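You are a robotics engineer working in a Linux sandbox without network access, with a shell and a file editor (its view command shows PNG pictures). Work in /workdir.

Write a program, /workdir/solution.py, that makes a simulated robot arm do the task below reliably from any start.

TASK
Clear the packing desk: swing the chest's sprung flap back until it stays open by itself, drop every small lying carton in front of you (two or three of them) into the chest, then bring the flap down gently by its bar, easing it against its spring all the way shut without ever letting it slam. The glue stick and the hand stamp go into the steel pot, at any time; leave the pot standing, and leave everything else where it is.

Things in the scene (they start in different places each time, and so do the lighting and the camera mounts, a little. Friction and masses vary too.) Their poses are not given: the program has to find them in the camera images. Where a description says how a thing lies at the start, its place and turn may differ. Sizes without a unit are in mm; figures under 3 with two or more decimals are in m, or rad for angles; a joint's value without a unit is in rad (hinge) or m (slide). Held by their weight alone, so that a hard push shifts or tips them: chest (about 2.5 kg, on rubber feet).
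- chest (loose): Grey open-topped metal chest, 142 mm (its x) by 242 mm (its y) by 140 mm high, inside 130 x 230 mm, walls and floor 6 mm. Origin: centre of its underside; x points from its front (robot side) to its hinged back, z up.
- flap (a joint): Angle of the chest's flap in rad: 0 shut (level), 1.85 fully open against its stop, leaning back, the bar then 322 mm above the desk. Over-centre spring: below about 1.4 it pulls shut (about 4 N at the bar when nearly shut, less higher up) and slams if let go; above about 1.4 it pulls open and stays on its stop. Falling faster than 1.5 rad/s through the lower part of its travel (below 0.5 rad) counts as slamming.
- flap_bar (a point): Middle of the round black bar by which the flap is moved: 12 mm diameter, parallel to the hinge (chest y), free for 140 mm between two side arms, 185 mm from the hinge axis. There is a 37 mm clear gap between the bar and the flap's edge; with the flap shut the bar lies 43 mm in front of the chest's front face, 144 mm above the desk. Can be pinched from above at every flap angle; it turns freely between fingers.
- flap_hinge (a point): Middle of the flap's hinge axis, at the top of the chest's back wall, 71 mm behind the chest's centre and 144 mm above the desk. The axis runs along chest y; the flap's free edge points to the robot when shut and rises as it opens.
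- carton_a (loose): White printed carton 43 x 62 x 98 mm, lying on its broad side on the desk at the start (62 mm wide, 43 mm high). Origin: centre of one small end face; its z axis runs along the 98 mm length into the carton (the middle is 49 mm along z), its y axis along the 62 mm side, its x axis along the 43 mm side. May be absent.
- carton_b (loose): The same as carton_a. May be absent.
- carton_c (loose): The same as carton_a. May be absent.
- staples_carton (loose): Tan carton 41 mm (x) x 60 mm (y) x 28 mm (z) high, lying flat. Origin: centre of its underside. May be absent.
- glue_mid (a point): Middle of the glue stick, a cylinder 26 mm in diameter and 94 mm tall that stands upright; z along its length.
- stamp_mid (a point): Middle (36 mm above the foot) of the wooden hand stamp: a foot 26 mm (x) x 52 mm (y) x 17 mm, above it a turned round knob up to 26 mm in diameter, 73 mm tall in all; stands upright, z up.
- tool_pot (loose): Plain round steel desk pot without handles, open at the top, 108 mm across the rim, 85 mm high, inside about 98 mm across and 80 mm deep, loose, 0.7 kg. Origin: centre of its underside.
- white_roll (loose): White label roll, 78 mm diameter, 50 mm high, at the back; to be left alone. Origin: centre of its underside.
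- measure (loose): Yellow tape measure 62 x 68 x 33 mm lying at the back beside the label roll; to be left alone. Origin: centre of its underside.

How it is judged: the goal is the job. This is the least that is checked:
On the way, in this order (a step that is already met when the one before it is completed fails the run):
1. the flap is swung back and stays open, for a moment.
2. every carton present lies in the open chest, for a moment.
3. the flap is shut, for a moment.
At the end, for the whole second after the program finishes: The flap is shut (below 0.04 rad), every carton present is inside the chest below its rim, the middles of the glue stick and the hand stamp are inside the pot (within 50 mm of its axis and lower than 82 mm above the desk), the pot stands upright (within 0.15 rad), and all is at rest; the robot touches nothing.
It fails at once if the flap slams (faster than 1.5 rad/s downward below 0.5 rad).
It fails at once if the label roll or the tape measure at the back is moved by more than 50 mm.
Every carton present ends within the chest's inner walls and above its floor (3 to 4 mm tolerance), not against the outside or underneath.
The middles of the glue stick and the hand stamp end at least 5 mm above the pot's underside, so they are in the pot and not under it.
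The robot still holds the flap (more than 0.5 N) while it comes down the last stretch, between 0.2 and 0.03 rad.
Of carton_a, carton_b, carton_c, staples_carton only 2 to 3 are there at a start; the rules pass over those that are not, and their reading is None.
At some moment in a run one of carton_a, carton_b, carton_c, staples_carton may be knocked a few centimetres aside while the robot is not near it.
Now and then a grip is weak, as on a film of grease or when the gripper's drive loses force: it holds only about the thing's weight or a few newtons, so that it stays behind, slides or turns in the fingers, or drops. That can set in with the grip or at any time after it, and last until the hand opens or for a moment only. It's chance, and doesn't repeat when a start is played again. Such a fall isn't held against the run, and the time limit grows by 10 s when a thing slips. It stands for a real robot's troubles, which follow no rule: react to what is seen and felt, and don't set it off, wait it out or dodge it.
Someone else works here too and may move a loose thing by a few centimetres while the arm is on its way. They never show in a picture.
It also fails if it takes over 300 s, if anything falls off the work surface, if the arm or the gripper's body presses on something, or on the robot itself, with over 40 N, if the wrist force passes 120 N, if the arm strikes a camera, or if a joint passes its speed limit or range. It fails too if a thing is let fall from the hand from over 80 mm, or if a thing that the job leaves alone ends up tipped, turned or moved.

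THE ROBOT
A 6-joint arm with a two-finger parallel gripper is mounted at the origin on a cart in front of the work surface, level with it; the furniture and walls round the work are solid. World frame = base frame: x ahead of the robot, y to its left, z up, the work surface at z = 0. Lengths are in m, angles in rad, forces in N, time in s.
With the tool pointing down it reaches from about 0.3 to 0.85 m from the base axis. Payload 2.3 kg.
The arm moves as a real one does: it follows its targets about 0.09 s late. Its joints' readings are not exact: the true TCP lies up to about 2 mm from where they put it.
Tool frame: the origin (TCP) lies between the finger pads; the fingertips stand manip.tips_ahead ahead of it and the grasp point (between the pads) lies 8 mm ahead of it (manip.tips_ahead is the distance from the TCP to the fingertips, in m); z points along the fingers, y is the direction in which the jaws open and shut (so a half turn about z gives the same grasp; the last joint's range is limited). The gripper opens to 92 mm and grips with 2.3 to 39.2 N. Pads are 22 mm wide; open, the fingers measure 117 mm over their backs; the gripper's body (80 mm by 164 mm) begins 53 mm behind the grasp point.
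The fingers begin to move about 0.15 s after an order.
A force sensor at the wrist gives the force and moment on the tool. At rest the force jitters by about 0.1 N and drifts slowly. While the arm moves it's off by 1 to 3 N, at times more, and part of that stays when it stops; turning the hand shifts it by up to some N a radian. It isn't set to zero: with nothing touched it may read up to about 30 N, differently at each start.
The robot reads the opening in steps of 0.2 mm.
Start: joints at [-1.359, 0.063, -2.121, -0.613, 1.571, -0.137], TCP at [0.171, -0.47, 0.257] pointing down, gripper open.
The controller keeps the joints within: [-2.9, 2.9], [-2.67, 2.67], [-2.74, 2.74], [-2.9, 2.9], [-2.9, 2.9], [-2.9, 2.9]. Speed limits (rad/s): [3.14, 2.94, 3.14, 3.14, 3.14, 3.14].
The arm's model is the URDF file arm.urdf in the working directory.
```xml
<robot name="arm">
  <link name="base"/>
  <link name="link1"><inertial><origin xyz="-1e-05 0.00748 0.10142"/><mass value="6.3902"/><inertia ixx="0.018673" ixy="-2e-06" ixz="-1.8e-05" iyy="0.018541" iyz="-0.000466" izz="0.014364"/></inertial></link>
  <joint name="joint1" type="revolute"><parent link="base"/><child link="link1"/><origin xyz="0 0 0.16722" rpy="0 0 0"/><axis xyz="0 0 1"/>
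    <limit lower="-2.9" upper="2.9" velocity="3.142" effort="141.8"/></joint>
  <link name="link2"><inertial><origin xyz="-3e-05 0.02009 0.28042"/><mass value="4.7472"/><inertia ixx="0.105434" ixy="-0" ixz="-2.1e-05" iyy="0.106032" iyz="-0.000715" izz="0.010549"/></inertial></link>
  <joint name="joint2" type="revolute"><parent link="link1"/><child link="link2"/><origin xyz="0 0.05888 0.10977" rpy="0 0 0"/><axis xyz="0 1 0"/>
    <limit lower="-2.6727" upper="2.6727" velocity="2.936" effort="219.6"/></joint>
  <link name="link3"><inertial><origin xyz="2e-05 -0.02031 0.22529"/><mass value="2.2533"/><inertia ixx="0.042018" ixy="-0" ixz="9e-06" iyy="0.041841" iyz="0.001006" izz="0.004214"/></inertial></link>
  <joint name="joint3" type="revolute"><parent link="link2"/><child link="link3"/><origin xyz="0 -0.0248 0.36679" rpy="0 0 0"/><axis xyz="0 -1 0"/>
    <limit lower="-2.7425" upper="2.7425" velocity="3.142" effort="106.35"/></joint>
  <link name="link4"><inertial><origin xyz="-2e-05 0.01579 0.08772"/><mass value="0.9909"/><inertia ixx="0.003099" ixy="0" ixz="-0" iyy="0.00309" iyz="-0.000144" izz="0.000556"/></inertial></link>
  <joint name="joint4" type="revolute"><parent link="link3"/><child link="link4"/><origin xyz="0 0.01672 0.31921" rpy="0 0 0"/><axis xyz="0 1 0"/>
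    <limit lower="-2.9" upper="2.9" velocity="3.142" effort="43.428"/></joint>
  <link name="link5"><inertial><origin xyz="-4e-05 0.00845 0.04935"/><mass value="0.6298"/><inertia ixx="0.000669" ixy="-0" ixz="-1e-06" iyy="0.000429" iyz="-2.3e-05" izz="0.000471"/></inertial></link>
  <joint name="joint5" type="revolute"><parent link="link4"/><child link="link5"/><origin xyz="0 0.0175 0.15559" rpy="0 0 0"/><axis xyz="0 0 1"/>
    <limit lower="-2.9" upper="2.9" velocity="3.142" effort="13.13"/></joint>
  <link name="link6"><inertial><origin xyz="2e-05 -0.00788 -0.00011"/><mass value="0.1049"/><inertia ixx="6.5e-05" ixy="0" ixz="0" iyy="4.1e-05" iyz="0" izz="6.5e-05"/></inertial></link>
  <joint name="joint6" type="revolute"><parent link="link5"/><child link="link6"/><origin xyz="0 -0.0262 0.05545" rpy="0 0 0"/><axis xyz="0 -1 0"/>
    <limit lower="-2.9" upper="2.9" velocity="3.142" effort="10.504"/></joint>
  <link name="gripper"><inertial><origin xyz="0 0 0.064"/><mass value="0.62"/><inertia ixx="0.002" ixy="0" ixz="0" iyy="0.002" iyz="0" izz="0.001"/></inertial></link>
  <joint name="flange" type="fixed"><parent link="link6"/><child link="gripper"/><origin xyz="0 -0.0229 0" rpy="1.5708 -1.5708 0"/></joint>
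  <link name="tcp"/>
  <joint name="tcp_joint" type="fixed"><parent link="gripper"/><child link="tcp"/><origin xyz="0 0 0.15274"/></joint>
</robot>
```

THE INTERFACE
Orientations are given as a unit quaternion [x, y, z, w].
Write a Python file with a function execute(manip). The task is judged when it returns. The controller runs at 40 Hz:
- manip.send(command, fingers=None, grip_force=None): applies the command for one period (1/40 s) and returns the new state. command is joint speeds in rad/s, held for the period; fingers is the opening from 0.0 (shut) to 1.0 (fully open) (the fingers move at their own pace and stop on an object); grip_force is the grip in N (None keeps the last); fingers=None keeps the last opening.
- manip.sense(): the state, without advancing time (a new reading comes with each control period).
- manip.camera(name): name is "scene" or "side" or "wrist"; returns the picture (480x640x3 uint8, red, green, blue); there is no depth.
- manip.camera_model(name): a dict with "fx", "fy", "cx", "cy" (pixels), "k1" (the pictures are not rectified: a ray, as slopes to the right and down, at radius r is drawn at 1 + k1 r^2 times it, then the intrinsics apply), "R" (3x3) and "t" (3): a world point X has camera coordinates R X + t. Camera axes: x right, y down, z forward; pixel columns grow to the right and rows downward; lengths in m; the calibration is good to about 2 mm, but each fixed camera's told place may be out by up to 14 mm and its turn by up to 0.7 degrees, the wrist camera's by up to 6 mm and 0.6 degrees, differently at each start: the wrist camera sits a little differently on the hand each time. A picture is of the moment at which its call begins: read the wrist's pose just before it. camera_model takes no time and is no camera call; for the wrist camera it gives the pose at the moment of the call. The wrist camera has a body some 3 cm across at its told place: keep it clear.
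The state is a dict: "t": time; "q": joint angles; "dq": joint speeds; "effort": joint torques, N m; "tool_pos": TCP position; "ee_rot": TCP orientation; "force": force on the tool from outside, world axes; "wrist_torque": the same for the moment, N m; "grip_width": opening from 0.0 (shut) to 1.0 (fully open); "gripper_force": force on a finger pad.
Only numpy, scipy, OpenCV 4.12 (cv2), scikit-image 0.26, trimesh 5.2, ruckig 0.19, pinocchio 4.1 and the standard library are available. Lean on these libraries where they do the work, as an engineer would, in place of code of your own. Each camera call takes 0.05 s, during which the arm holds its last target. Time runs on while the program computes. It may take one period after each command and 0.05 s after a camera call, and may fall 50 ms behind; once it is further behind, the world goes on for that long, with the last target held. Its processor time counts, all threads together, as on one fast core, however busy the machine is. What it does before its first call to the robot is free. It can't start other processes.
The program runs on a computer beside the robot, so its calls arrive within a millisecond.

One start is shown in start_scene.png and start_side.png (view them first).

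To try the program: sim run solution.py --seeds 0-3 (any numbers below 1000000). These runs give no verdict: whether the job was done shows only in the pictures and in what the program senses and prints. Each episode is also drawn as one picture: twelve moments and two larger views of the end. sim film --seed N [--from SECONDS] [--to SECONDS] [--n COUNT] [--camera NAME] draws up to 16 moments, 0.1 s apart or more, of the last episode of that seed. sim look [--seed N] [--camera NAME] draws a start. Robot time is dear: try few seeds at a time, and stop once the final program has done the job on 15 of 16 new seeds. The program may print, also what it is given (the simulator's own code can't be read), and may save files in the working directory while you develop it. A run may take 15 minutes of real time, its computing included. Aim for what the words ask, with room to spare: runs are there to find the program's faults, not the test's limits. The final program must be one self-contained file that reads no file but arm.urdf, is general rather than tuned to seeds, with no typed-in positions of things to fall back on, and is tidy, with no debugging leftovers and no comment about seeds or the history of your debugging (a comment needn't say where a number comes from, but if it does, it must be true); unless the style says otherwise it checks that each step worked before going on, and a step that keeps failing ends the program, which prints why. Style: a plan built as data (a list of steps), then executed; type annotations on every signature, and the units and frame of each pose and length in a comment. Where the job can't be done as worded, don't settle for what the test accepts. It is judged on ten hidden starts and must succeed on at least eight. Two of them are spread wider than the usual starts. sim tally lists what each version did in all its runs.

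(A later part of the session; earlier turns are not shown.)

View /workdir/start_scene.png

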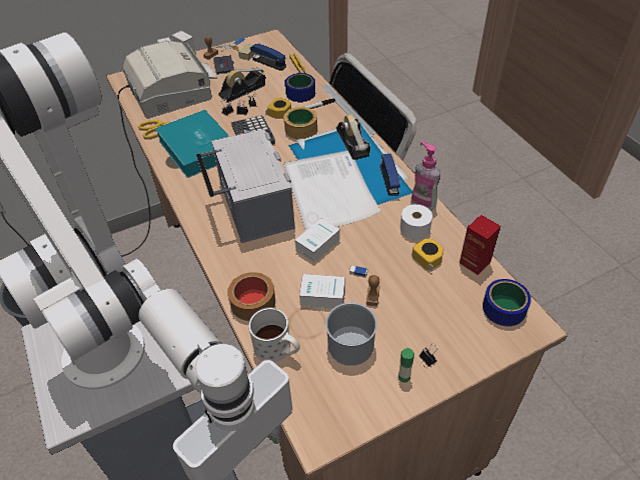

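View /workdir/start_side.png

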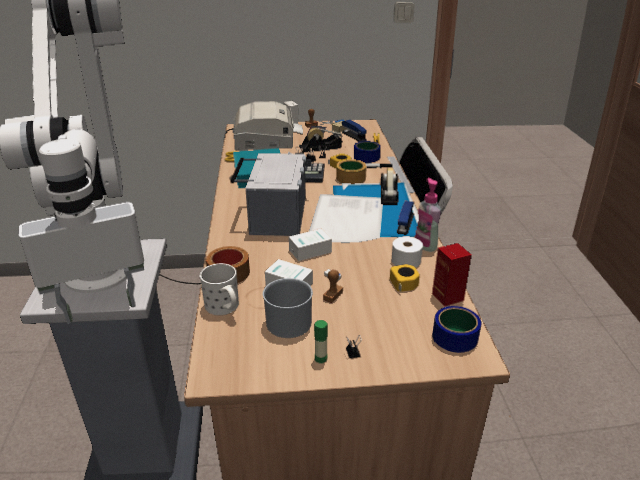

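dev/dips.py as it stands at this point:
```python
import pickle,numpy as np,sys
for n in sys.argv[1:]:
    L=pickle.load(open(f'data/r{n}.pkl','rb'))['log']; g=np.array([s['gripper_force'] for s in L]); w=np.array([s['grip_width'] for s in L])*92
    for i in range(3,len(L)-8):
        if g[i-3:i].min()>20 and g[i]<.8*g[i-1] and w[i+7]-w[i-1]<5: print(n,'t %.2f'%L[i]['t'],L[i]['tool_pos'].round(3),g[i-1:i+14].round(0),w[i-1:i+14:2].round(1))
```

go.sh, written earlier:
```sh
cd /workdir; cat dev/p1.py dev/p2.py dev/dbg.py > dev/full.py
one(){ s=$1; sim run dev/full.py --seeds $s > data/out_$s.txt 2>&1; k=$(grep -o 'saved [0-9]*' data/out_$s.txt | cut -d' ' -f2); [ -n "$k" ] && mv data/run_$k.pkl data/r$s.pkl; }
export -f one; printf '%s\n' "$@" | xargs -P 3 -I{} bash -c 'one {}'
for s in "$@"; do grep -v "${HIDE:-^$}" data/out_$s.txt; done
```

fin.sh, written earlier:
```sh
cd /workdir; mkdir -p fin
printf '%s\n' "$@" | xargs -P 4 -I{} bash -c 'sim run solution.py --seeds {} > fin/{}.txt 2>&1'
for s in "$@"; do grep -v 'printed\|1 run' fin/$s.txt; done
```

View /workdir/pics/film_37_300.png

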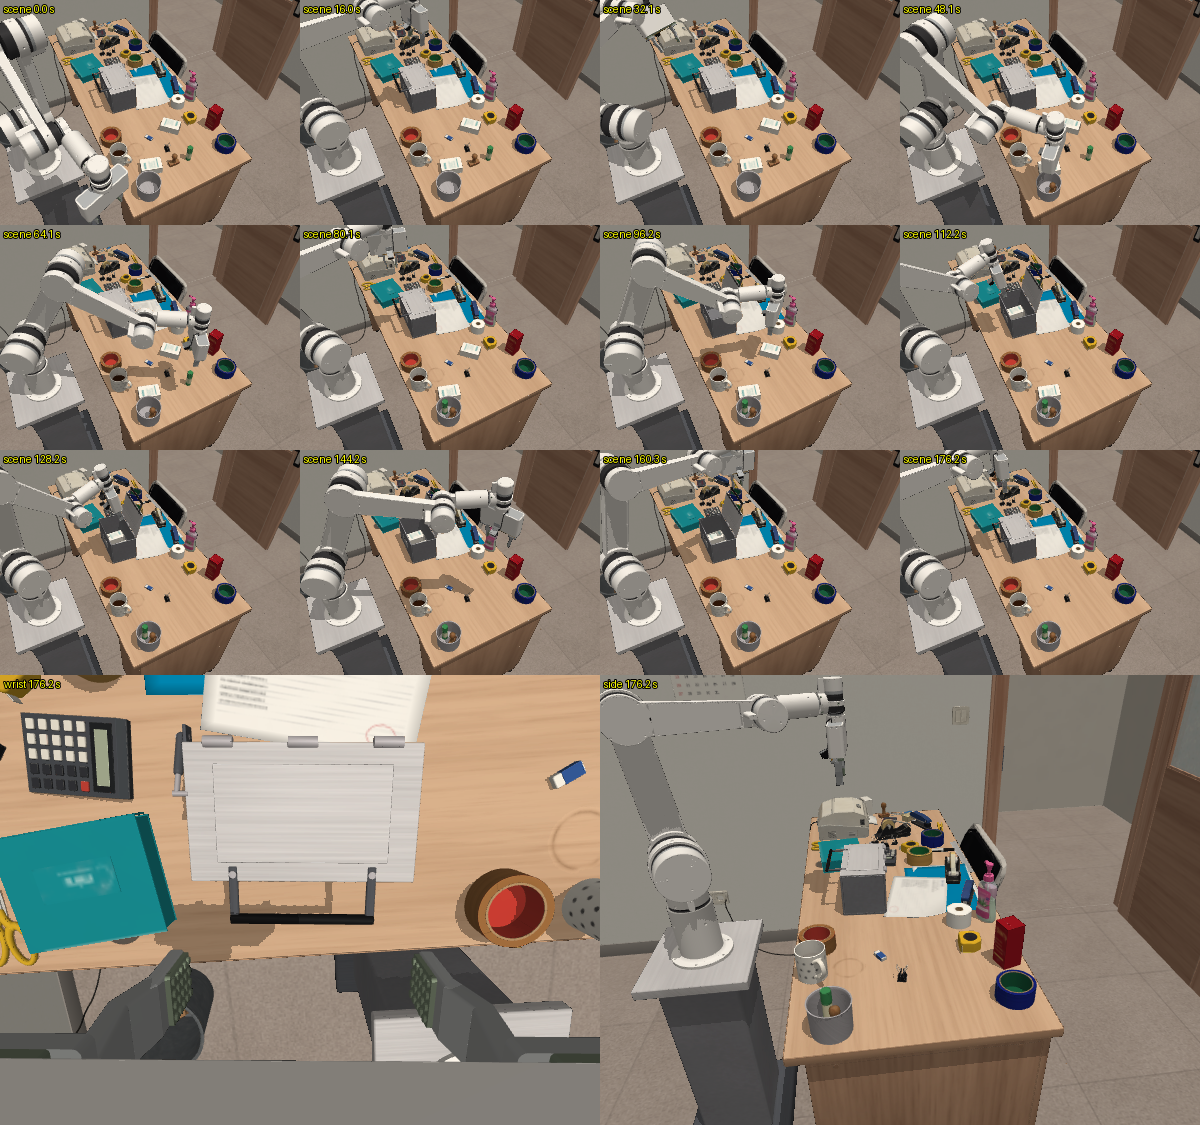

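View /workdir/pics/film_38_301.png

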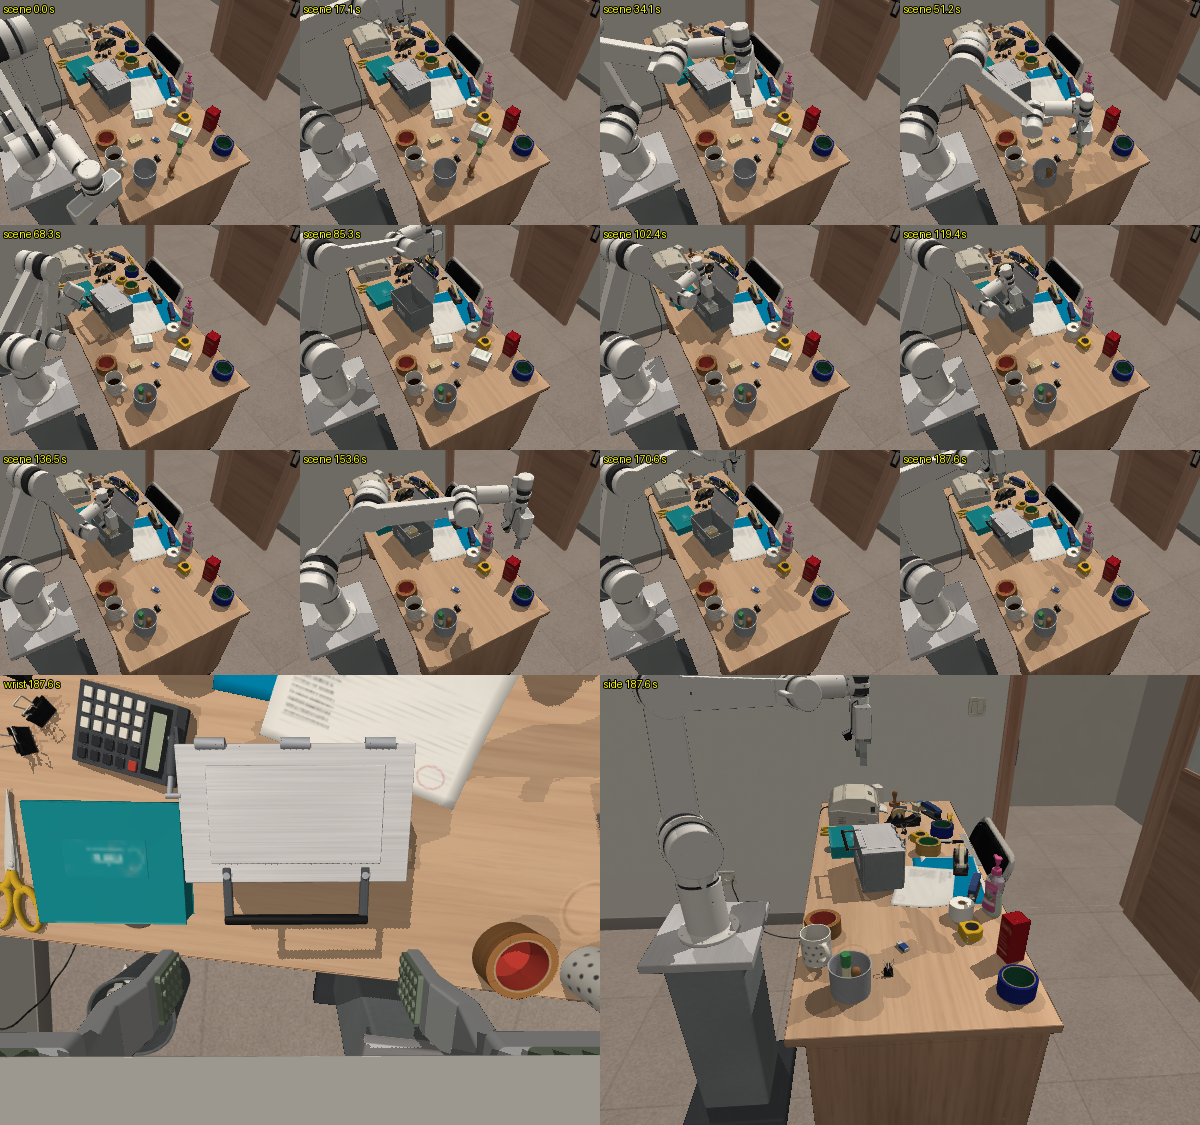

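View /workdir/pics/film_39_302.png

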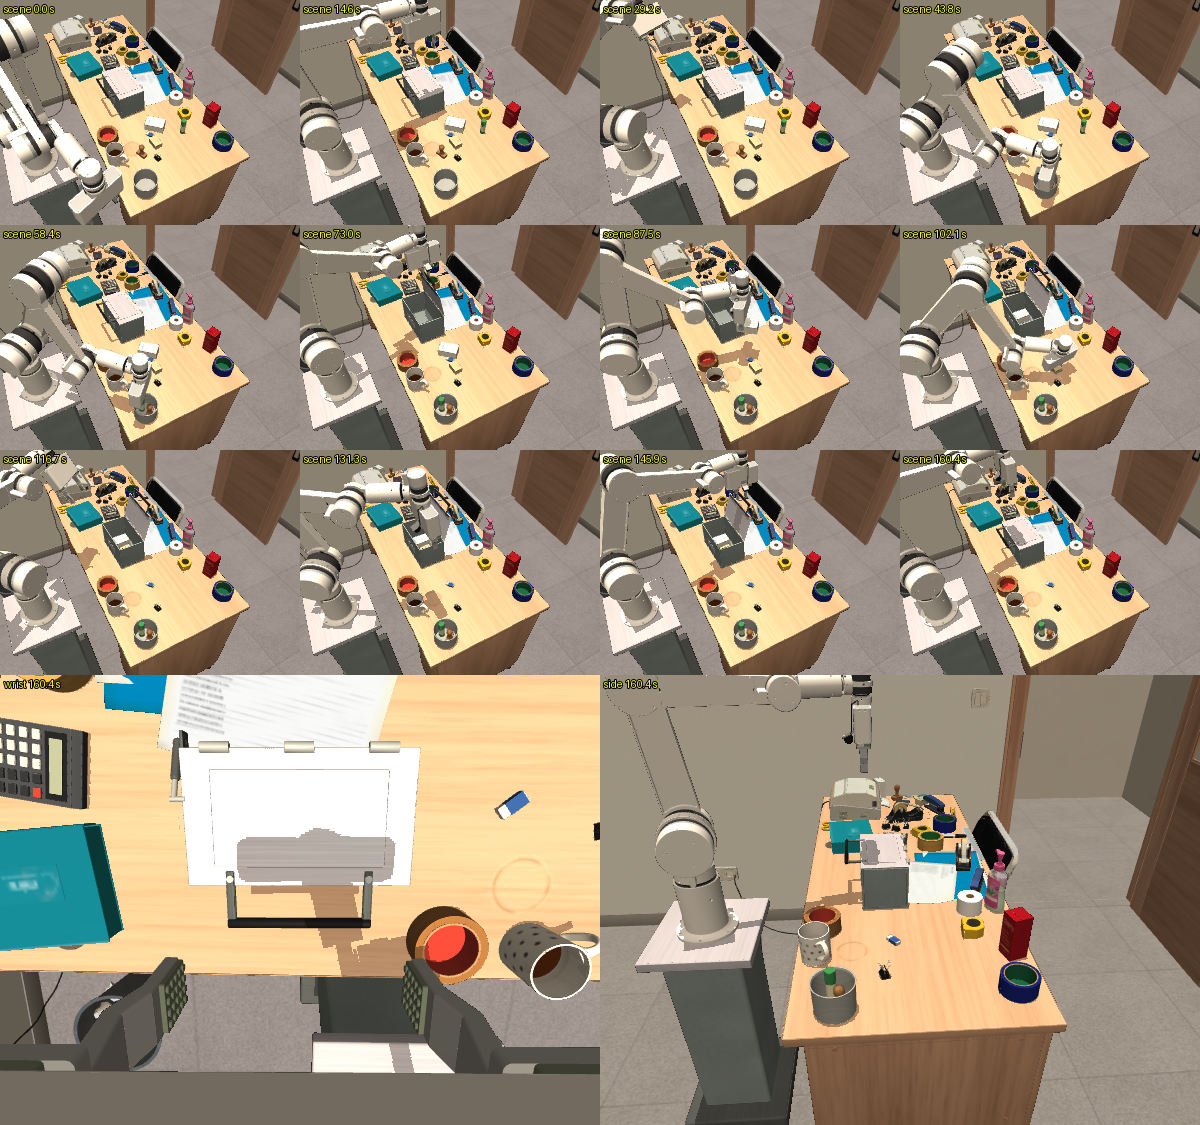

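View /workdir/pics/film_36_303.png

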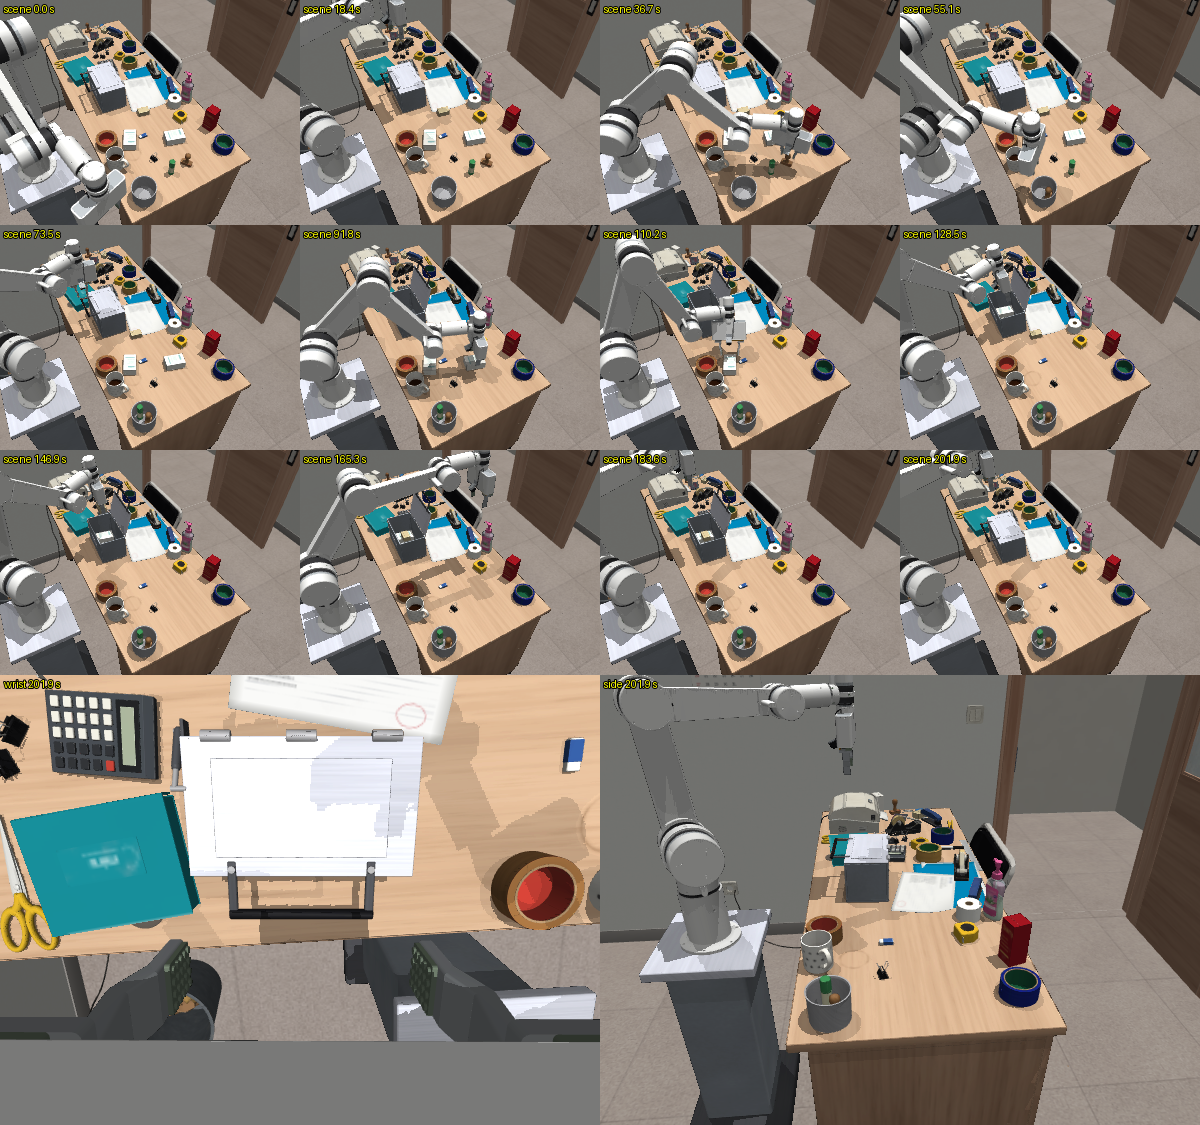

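```bash
cd /workdir; bash dev/fin.sh 304 305 306 307 | grep -v ': done$'
```

```text
seed 304: ran (190.37 s, 15.52 s of it while the program computed)
  peaks (forces smoothed over 0.04 s; joint_speed as a share of its limit): {'wrist_N': 11.63, 'joint_speed': 0.69}
     52.3 s  put the glue into the pot, try 1: the glue slipped in the fingers
     59.0 s  put the glue into the pot, try 2: the glue slipped in the fingers
    The desk is clear and the flap is shut.
seed 304 drawn, picture: /workdir/pics/film_42_304.png
seed 305: ran (174.1 s, 13.2 s of it while the program computed)
  peaks (forces smoothed over 0.04 s; joint_speed as a share of its limit): {'wrist_N': 11.75, 'joint_speed': 0.69}; upsets: ['carton_a knocked at 19.4 s', 'carton_a was moved 32 mm at 31.6 s']
    The desk is clear and the flap is shut.
seed 305 drawn, picture: /workdir/pics/film_40_305.png
seed 306: ran (178.77 s, 16.68 s of it while the program computed)
  peaks (forces smoothed over 0.04 s; joint_speed as a share of its limit): {'wrist_N': 11.74, 'joint_speed': 0.7}; upsets: ['carton_a was moved 31 mm at 34.0 s']
    The desk is clear and the flap is shut.
seed 306 drawn, picture: /workdir/pics/film_43_306.png
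seed 307: ran (161.77 s, 19.22 s of it while the program computed)
  peaks (forces smoothed over 0.04 s; joint_speed as a share of its limit): {'wrist_N': 12.11, 'joint_speed': 0.67}
    The desk is clear and the flap is shut.
seed 307 drawn, picture: /workdir/pics/film_41_307.png
```

View /workdir/pics/film_42_304.png

View /workdir/pics/film_40_305.png

View /workdir/pics/film_43_306.png

View /workdir/pics/film_41_307.png

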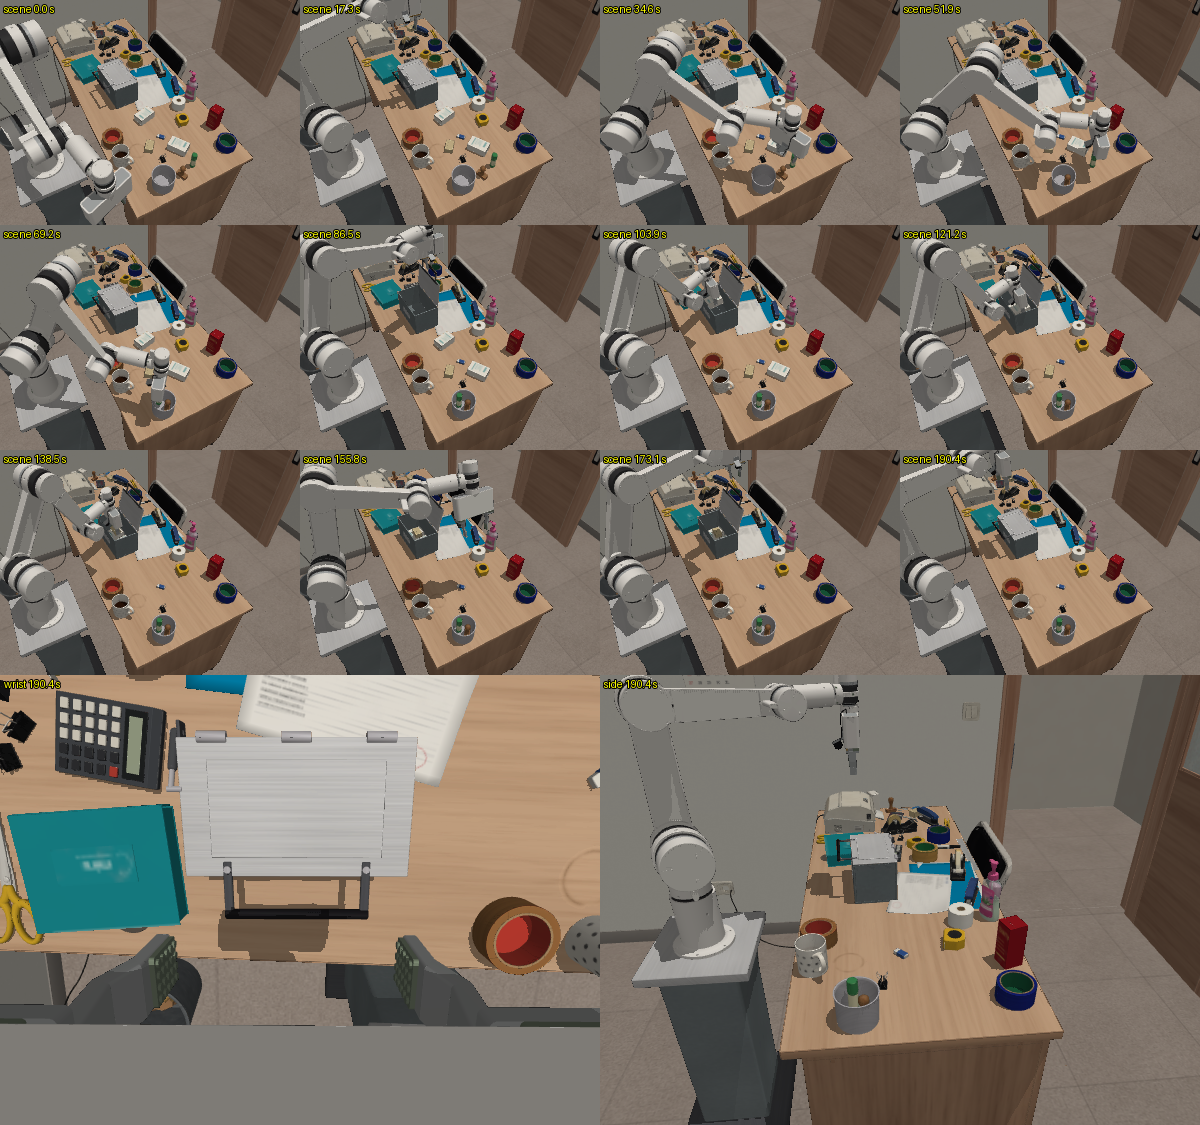

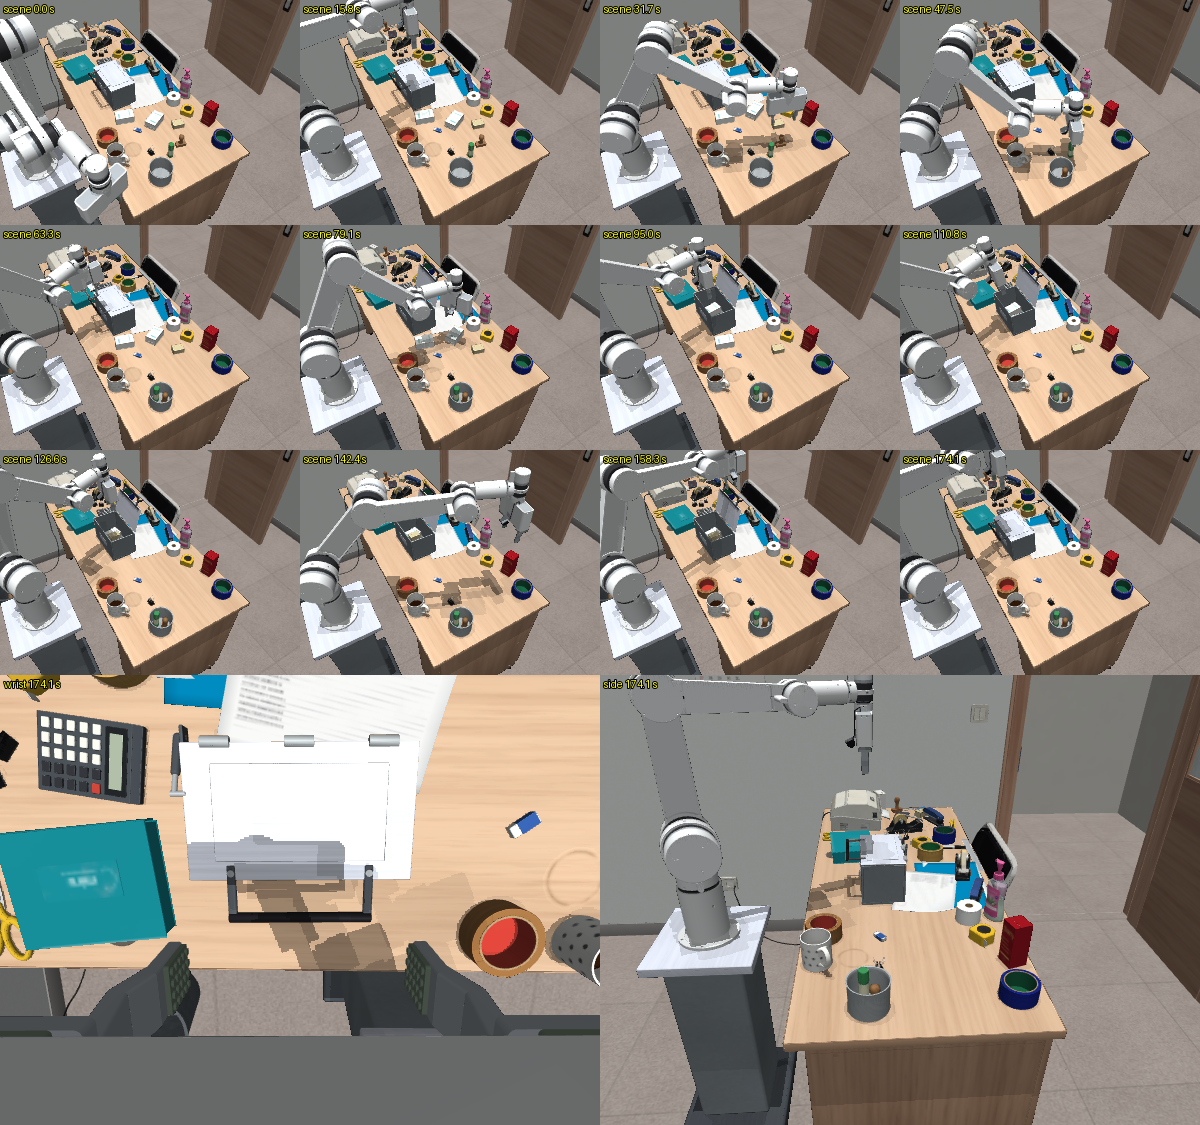

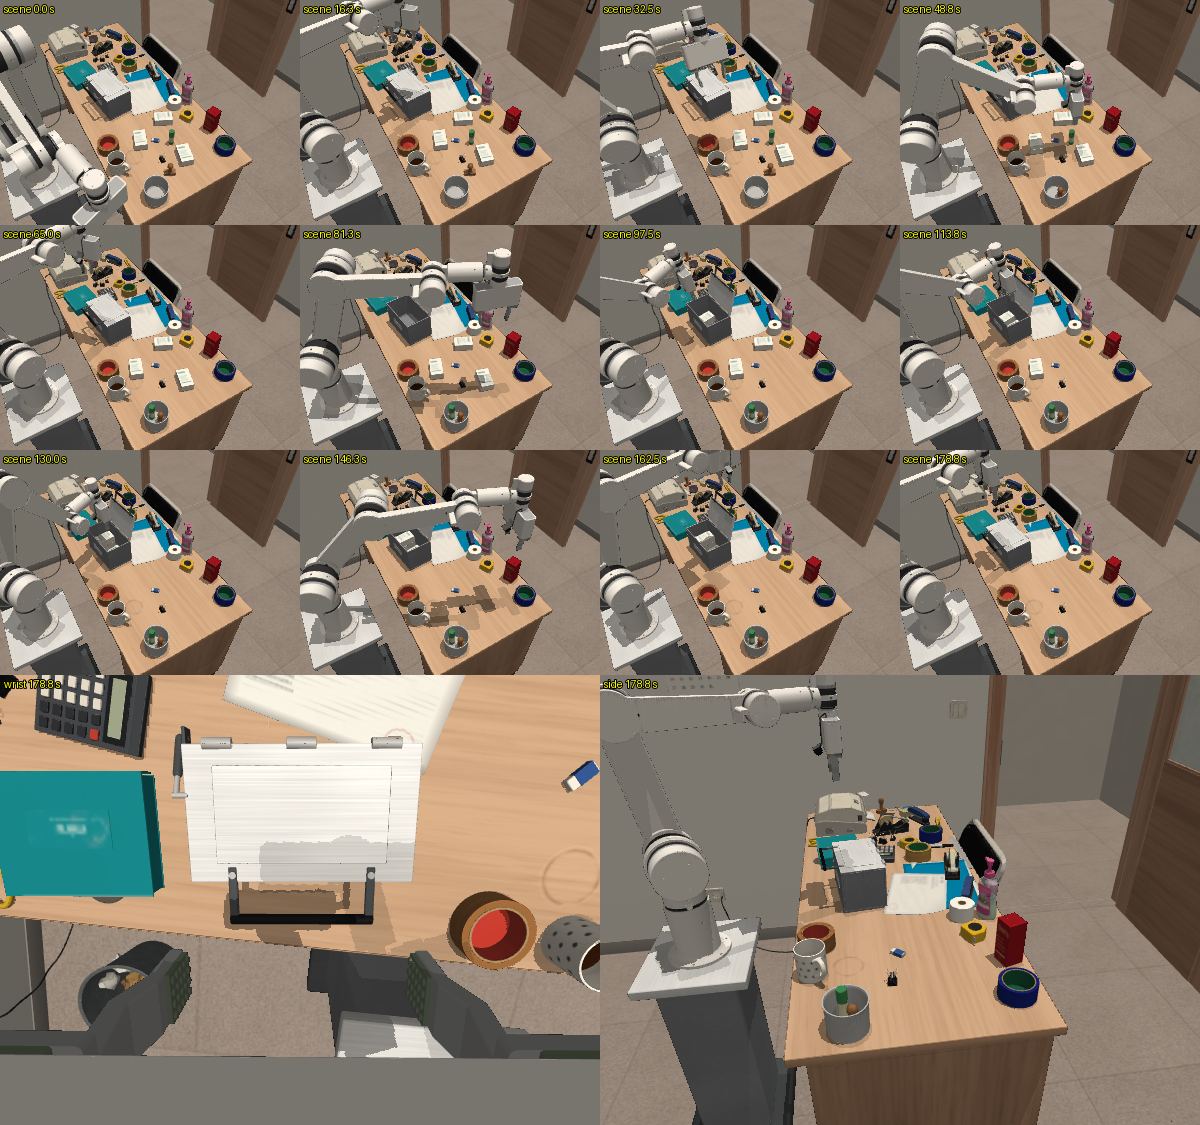

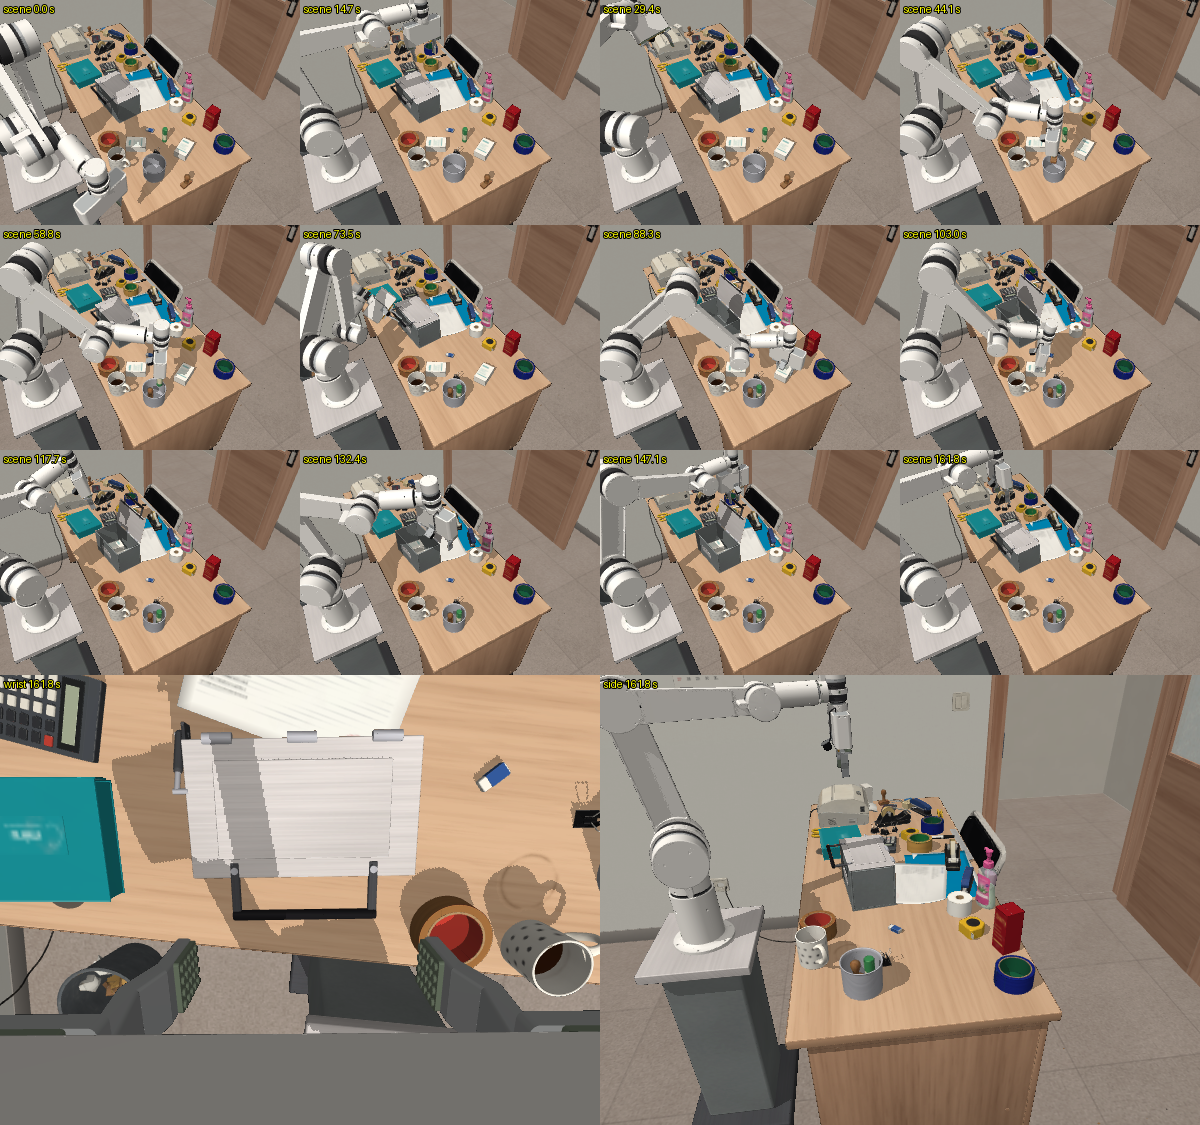

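```bash
cd /workdir; (HIDE='track\|inpot\|plan\|drawn\|1 run\|printed\|flap \[\|saved\|inchest' bash dev/go.sh 304 > /tmp/dbg304.txt &  bash dev/fin.sh 308 309 310 | grep -v ': done$'; wait); cut -c1-200 /tmp/dbg304.txt; python3 dev/dips.py 304
```

```text
seed 308: ran (188.99 s, 19.32 s of it while the program computed)
  peaks (forces smoothed over 0.04 s; joint_speed as a share of its limit): {'wrist_N': 11.95, 'joint_speed': 0.71}; upsets: ['carton_c knocked at 52.3 s', 'carton_a was moved 21 mm at 82.5 s']
    124.2 s  put a staples into the chest, try 1: the staples slipped in the fingers
    The desk is clear and the flap is shut.
seed 308 drawn, picture: /workdir/pics/film_44_308.png
seed 309: ran (158.85 s, 14.0 s of it while the program computed)
  peaks (forces smoothed over 0.04 s; joint_speed as a share of its limit): {'wrist_N': 11.94, 'joint_speed': 0.69}; upsets: ['carton_a knocked at 41.2 s']
    The desk is clear and the flap is shut.
seed 309 drawn, picture: /workdir/pics/film_45_309.png
seed 310: ran (178.53 s, 17.03 s of it while the program computed)
  peaks (forces smoothed over 0.04 s; joint_speed as a share of its limit): {'wrist_N': 15.89, 'joint_speed': 0.69}
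     39.6 s  put the stamp into the pot, try 1: the stamp slipped in the fingers
     96.6 s  put a carton into the chest, try 1: the carton slipped in the fingers
    The desk is clear and the flap is shut.
seed 310 drawn, picture: /workdir/pics/film_46_310.png
seed 304: ran (178.53 s, 17.18 s of it while the program computed)
  peaks (forces smoothed over 0.04 s; joint_speed as a share of its limit): {'wrist_N': 11.48, 'joint_speed': 0.69}
       [20.6] rejected carton[0.65 0.3  0.02]0.31 carton[0.64 0.29 0.03]0.30 carton[0.7  0.29 0.02]0.29
       survey 17.3s [('shut chest', [0.505, 0.295, 0.0], 0.04, 0.59), ('pot', [0.442, -0.356, 0.0], 0.0, 0.75), ('carton', [0.607, -0.221, 0.022], 2.14, 0.83), ('carton', [0.548, 0.037, 0.022], 0.27, 
     20.6 s  survey the desk: done
       [37.3] grip 0.726 0.754 0.0 -0.05
       [40.0] grip 0.711 0.711 0.0 0.0
     46.0 s  put the stamp into the pot: done
       [51.2] grip 0.647 0.647 0.0 0.0
       [53.6] grip 0.658 0.658 0.0 0.0
     58.8 s  put the glue into the pot: done
       [64.8] lean [-0.8 -0. ]
     77.4 s  swing the flap open: done
       [83.6] grip 0.721 0.721 0.0 0.0
       [87.3] grip 0.709 0.709 0.0 0.0
     94.2 s  put a carton into the chest: done
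       [100.7] grip 0.74 0.74 0.0 0.0
       [104.8] grip 0.697 0.712 0.002 0.0
    112.0 s  put a carton into the chest: done
       [118.6] grip 0.738 0.743 0.002 -0.25
       [122.2] grip 0.737 0.744 0.0 -0.3
    129.5 s  put a staples into the chest: done
       [150.4] rejected carton[0.67 0.3  0.02]0.33 carton[0.66 0.29 0.05]0.30 carton[0.68 0.28 0.03]0.30
       survey 7.6s [('open chest', [0.506, 0.295, 0.0], 0.04, 0.66), ('pot', [0.442, -0.356, 0.0], 0.0, 0.64)]
    150.4 s  see that the desk is clear: done
       [161.4] lean [-0.8 -0. ]
       [171.4] shut 0.002 [ 0.     0.001 -0.001]
    176.8 s  ease the flap shut: done
    The desk is clear and the flap is shut.
```

View /workdir/pics/film_44_308.png

View /workdir/pics/film_45_309.png

View /workdir/pics/film_46_310.png

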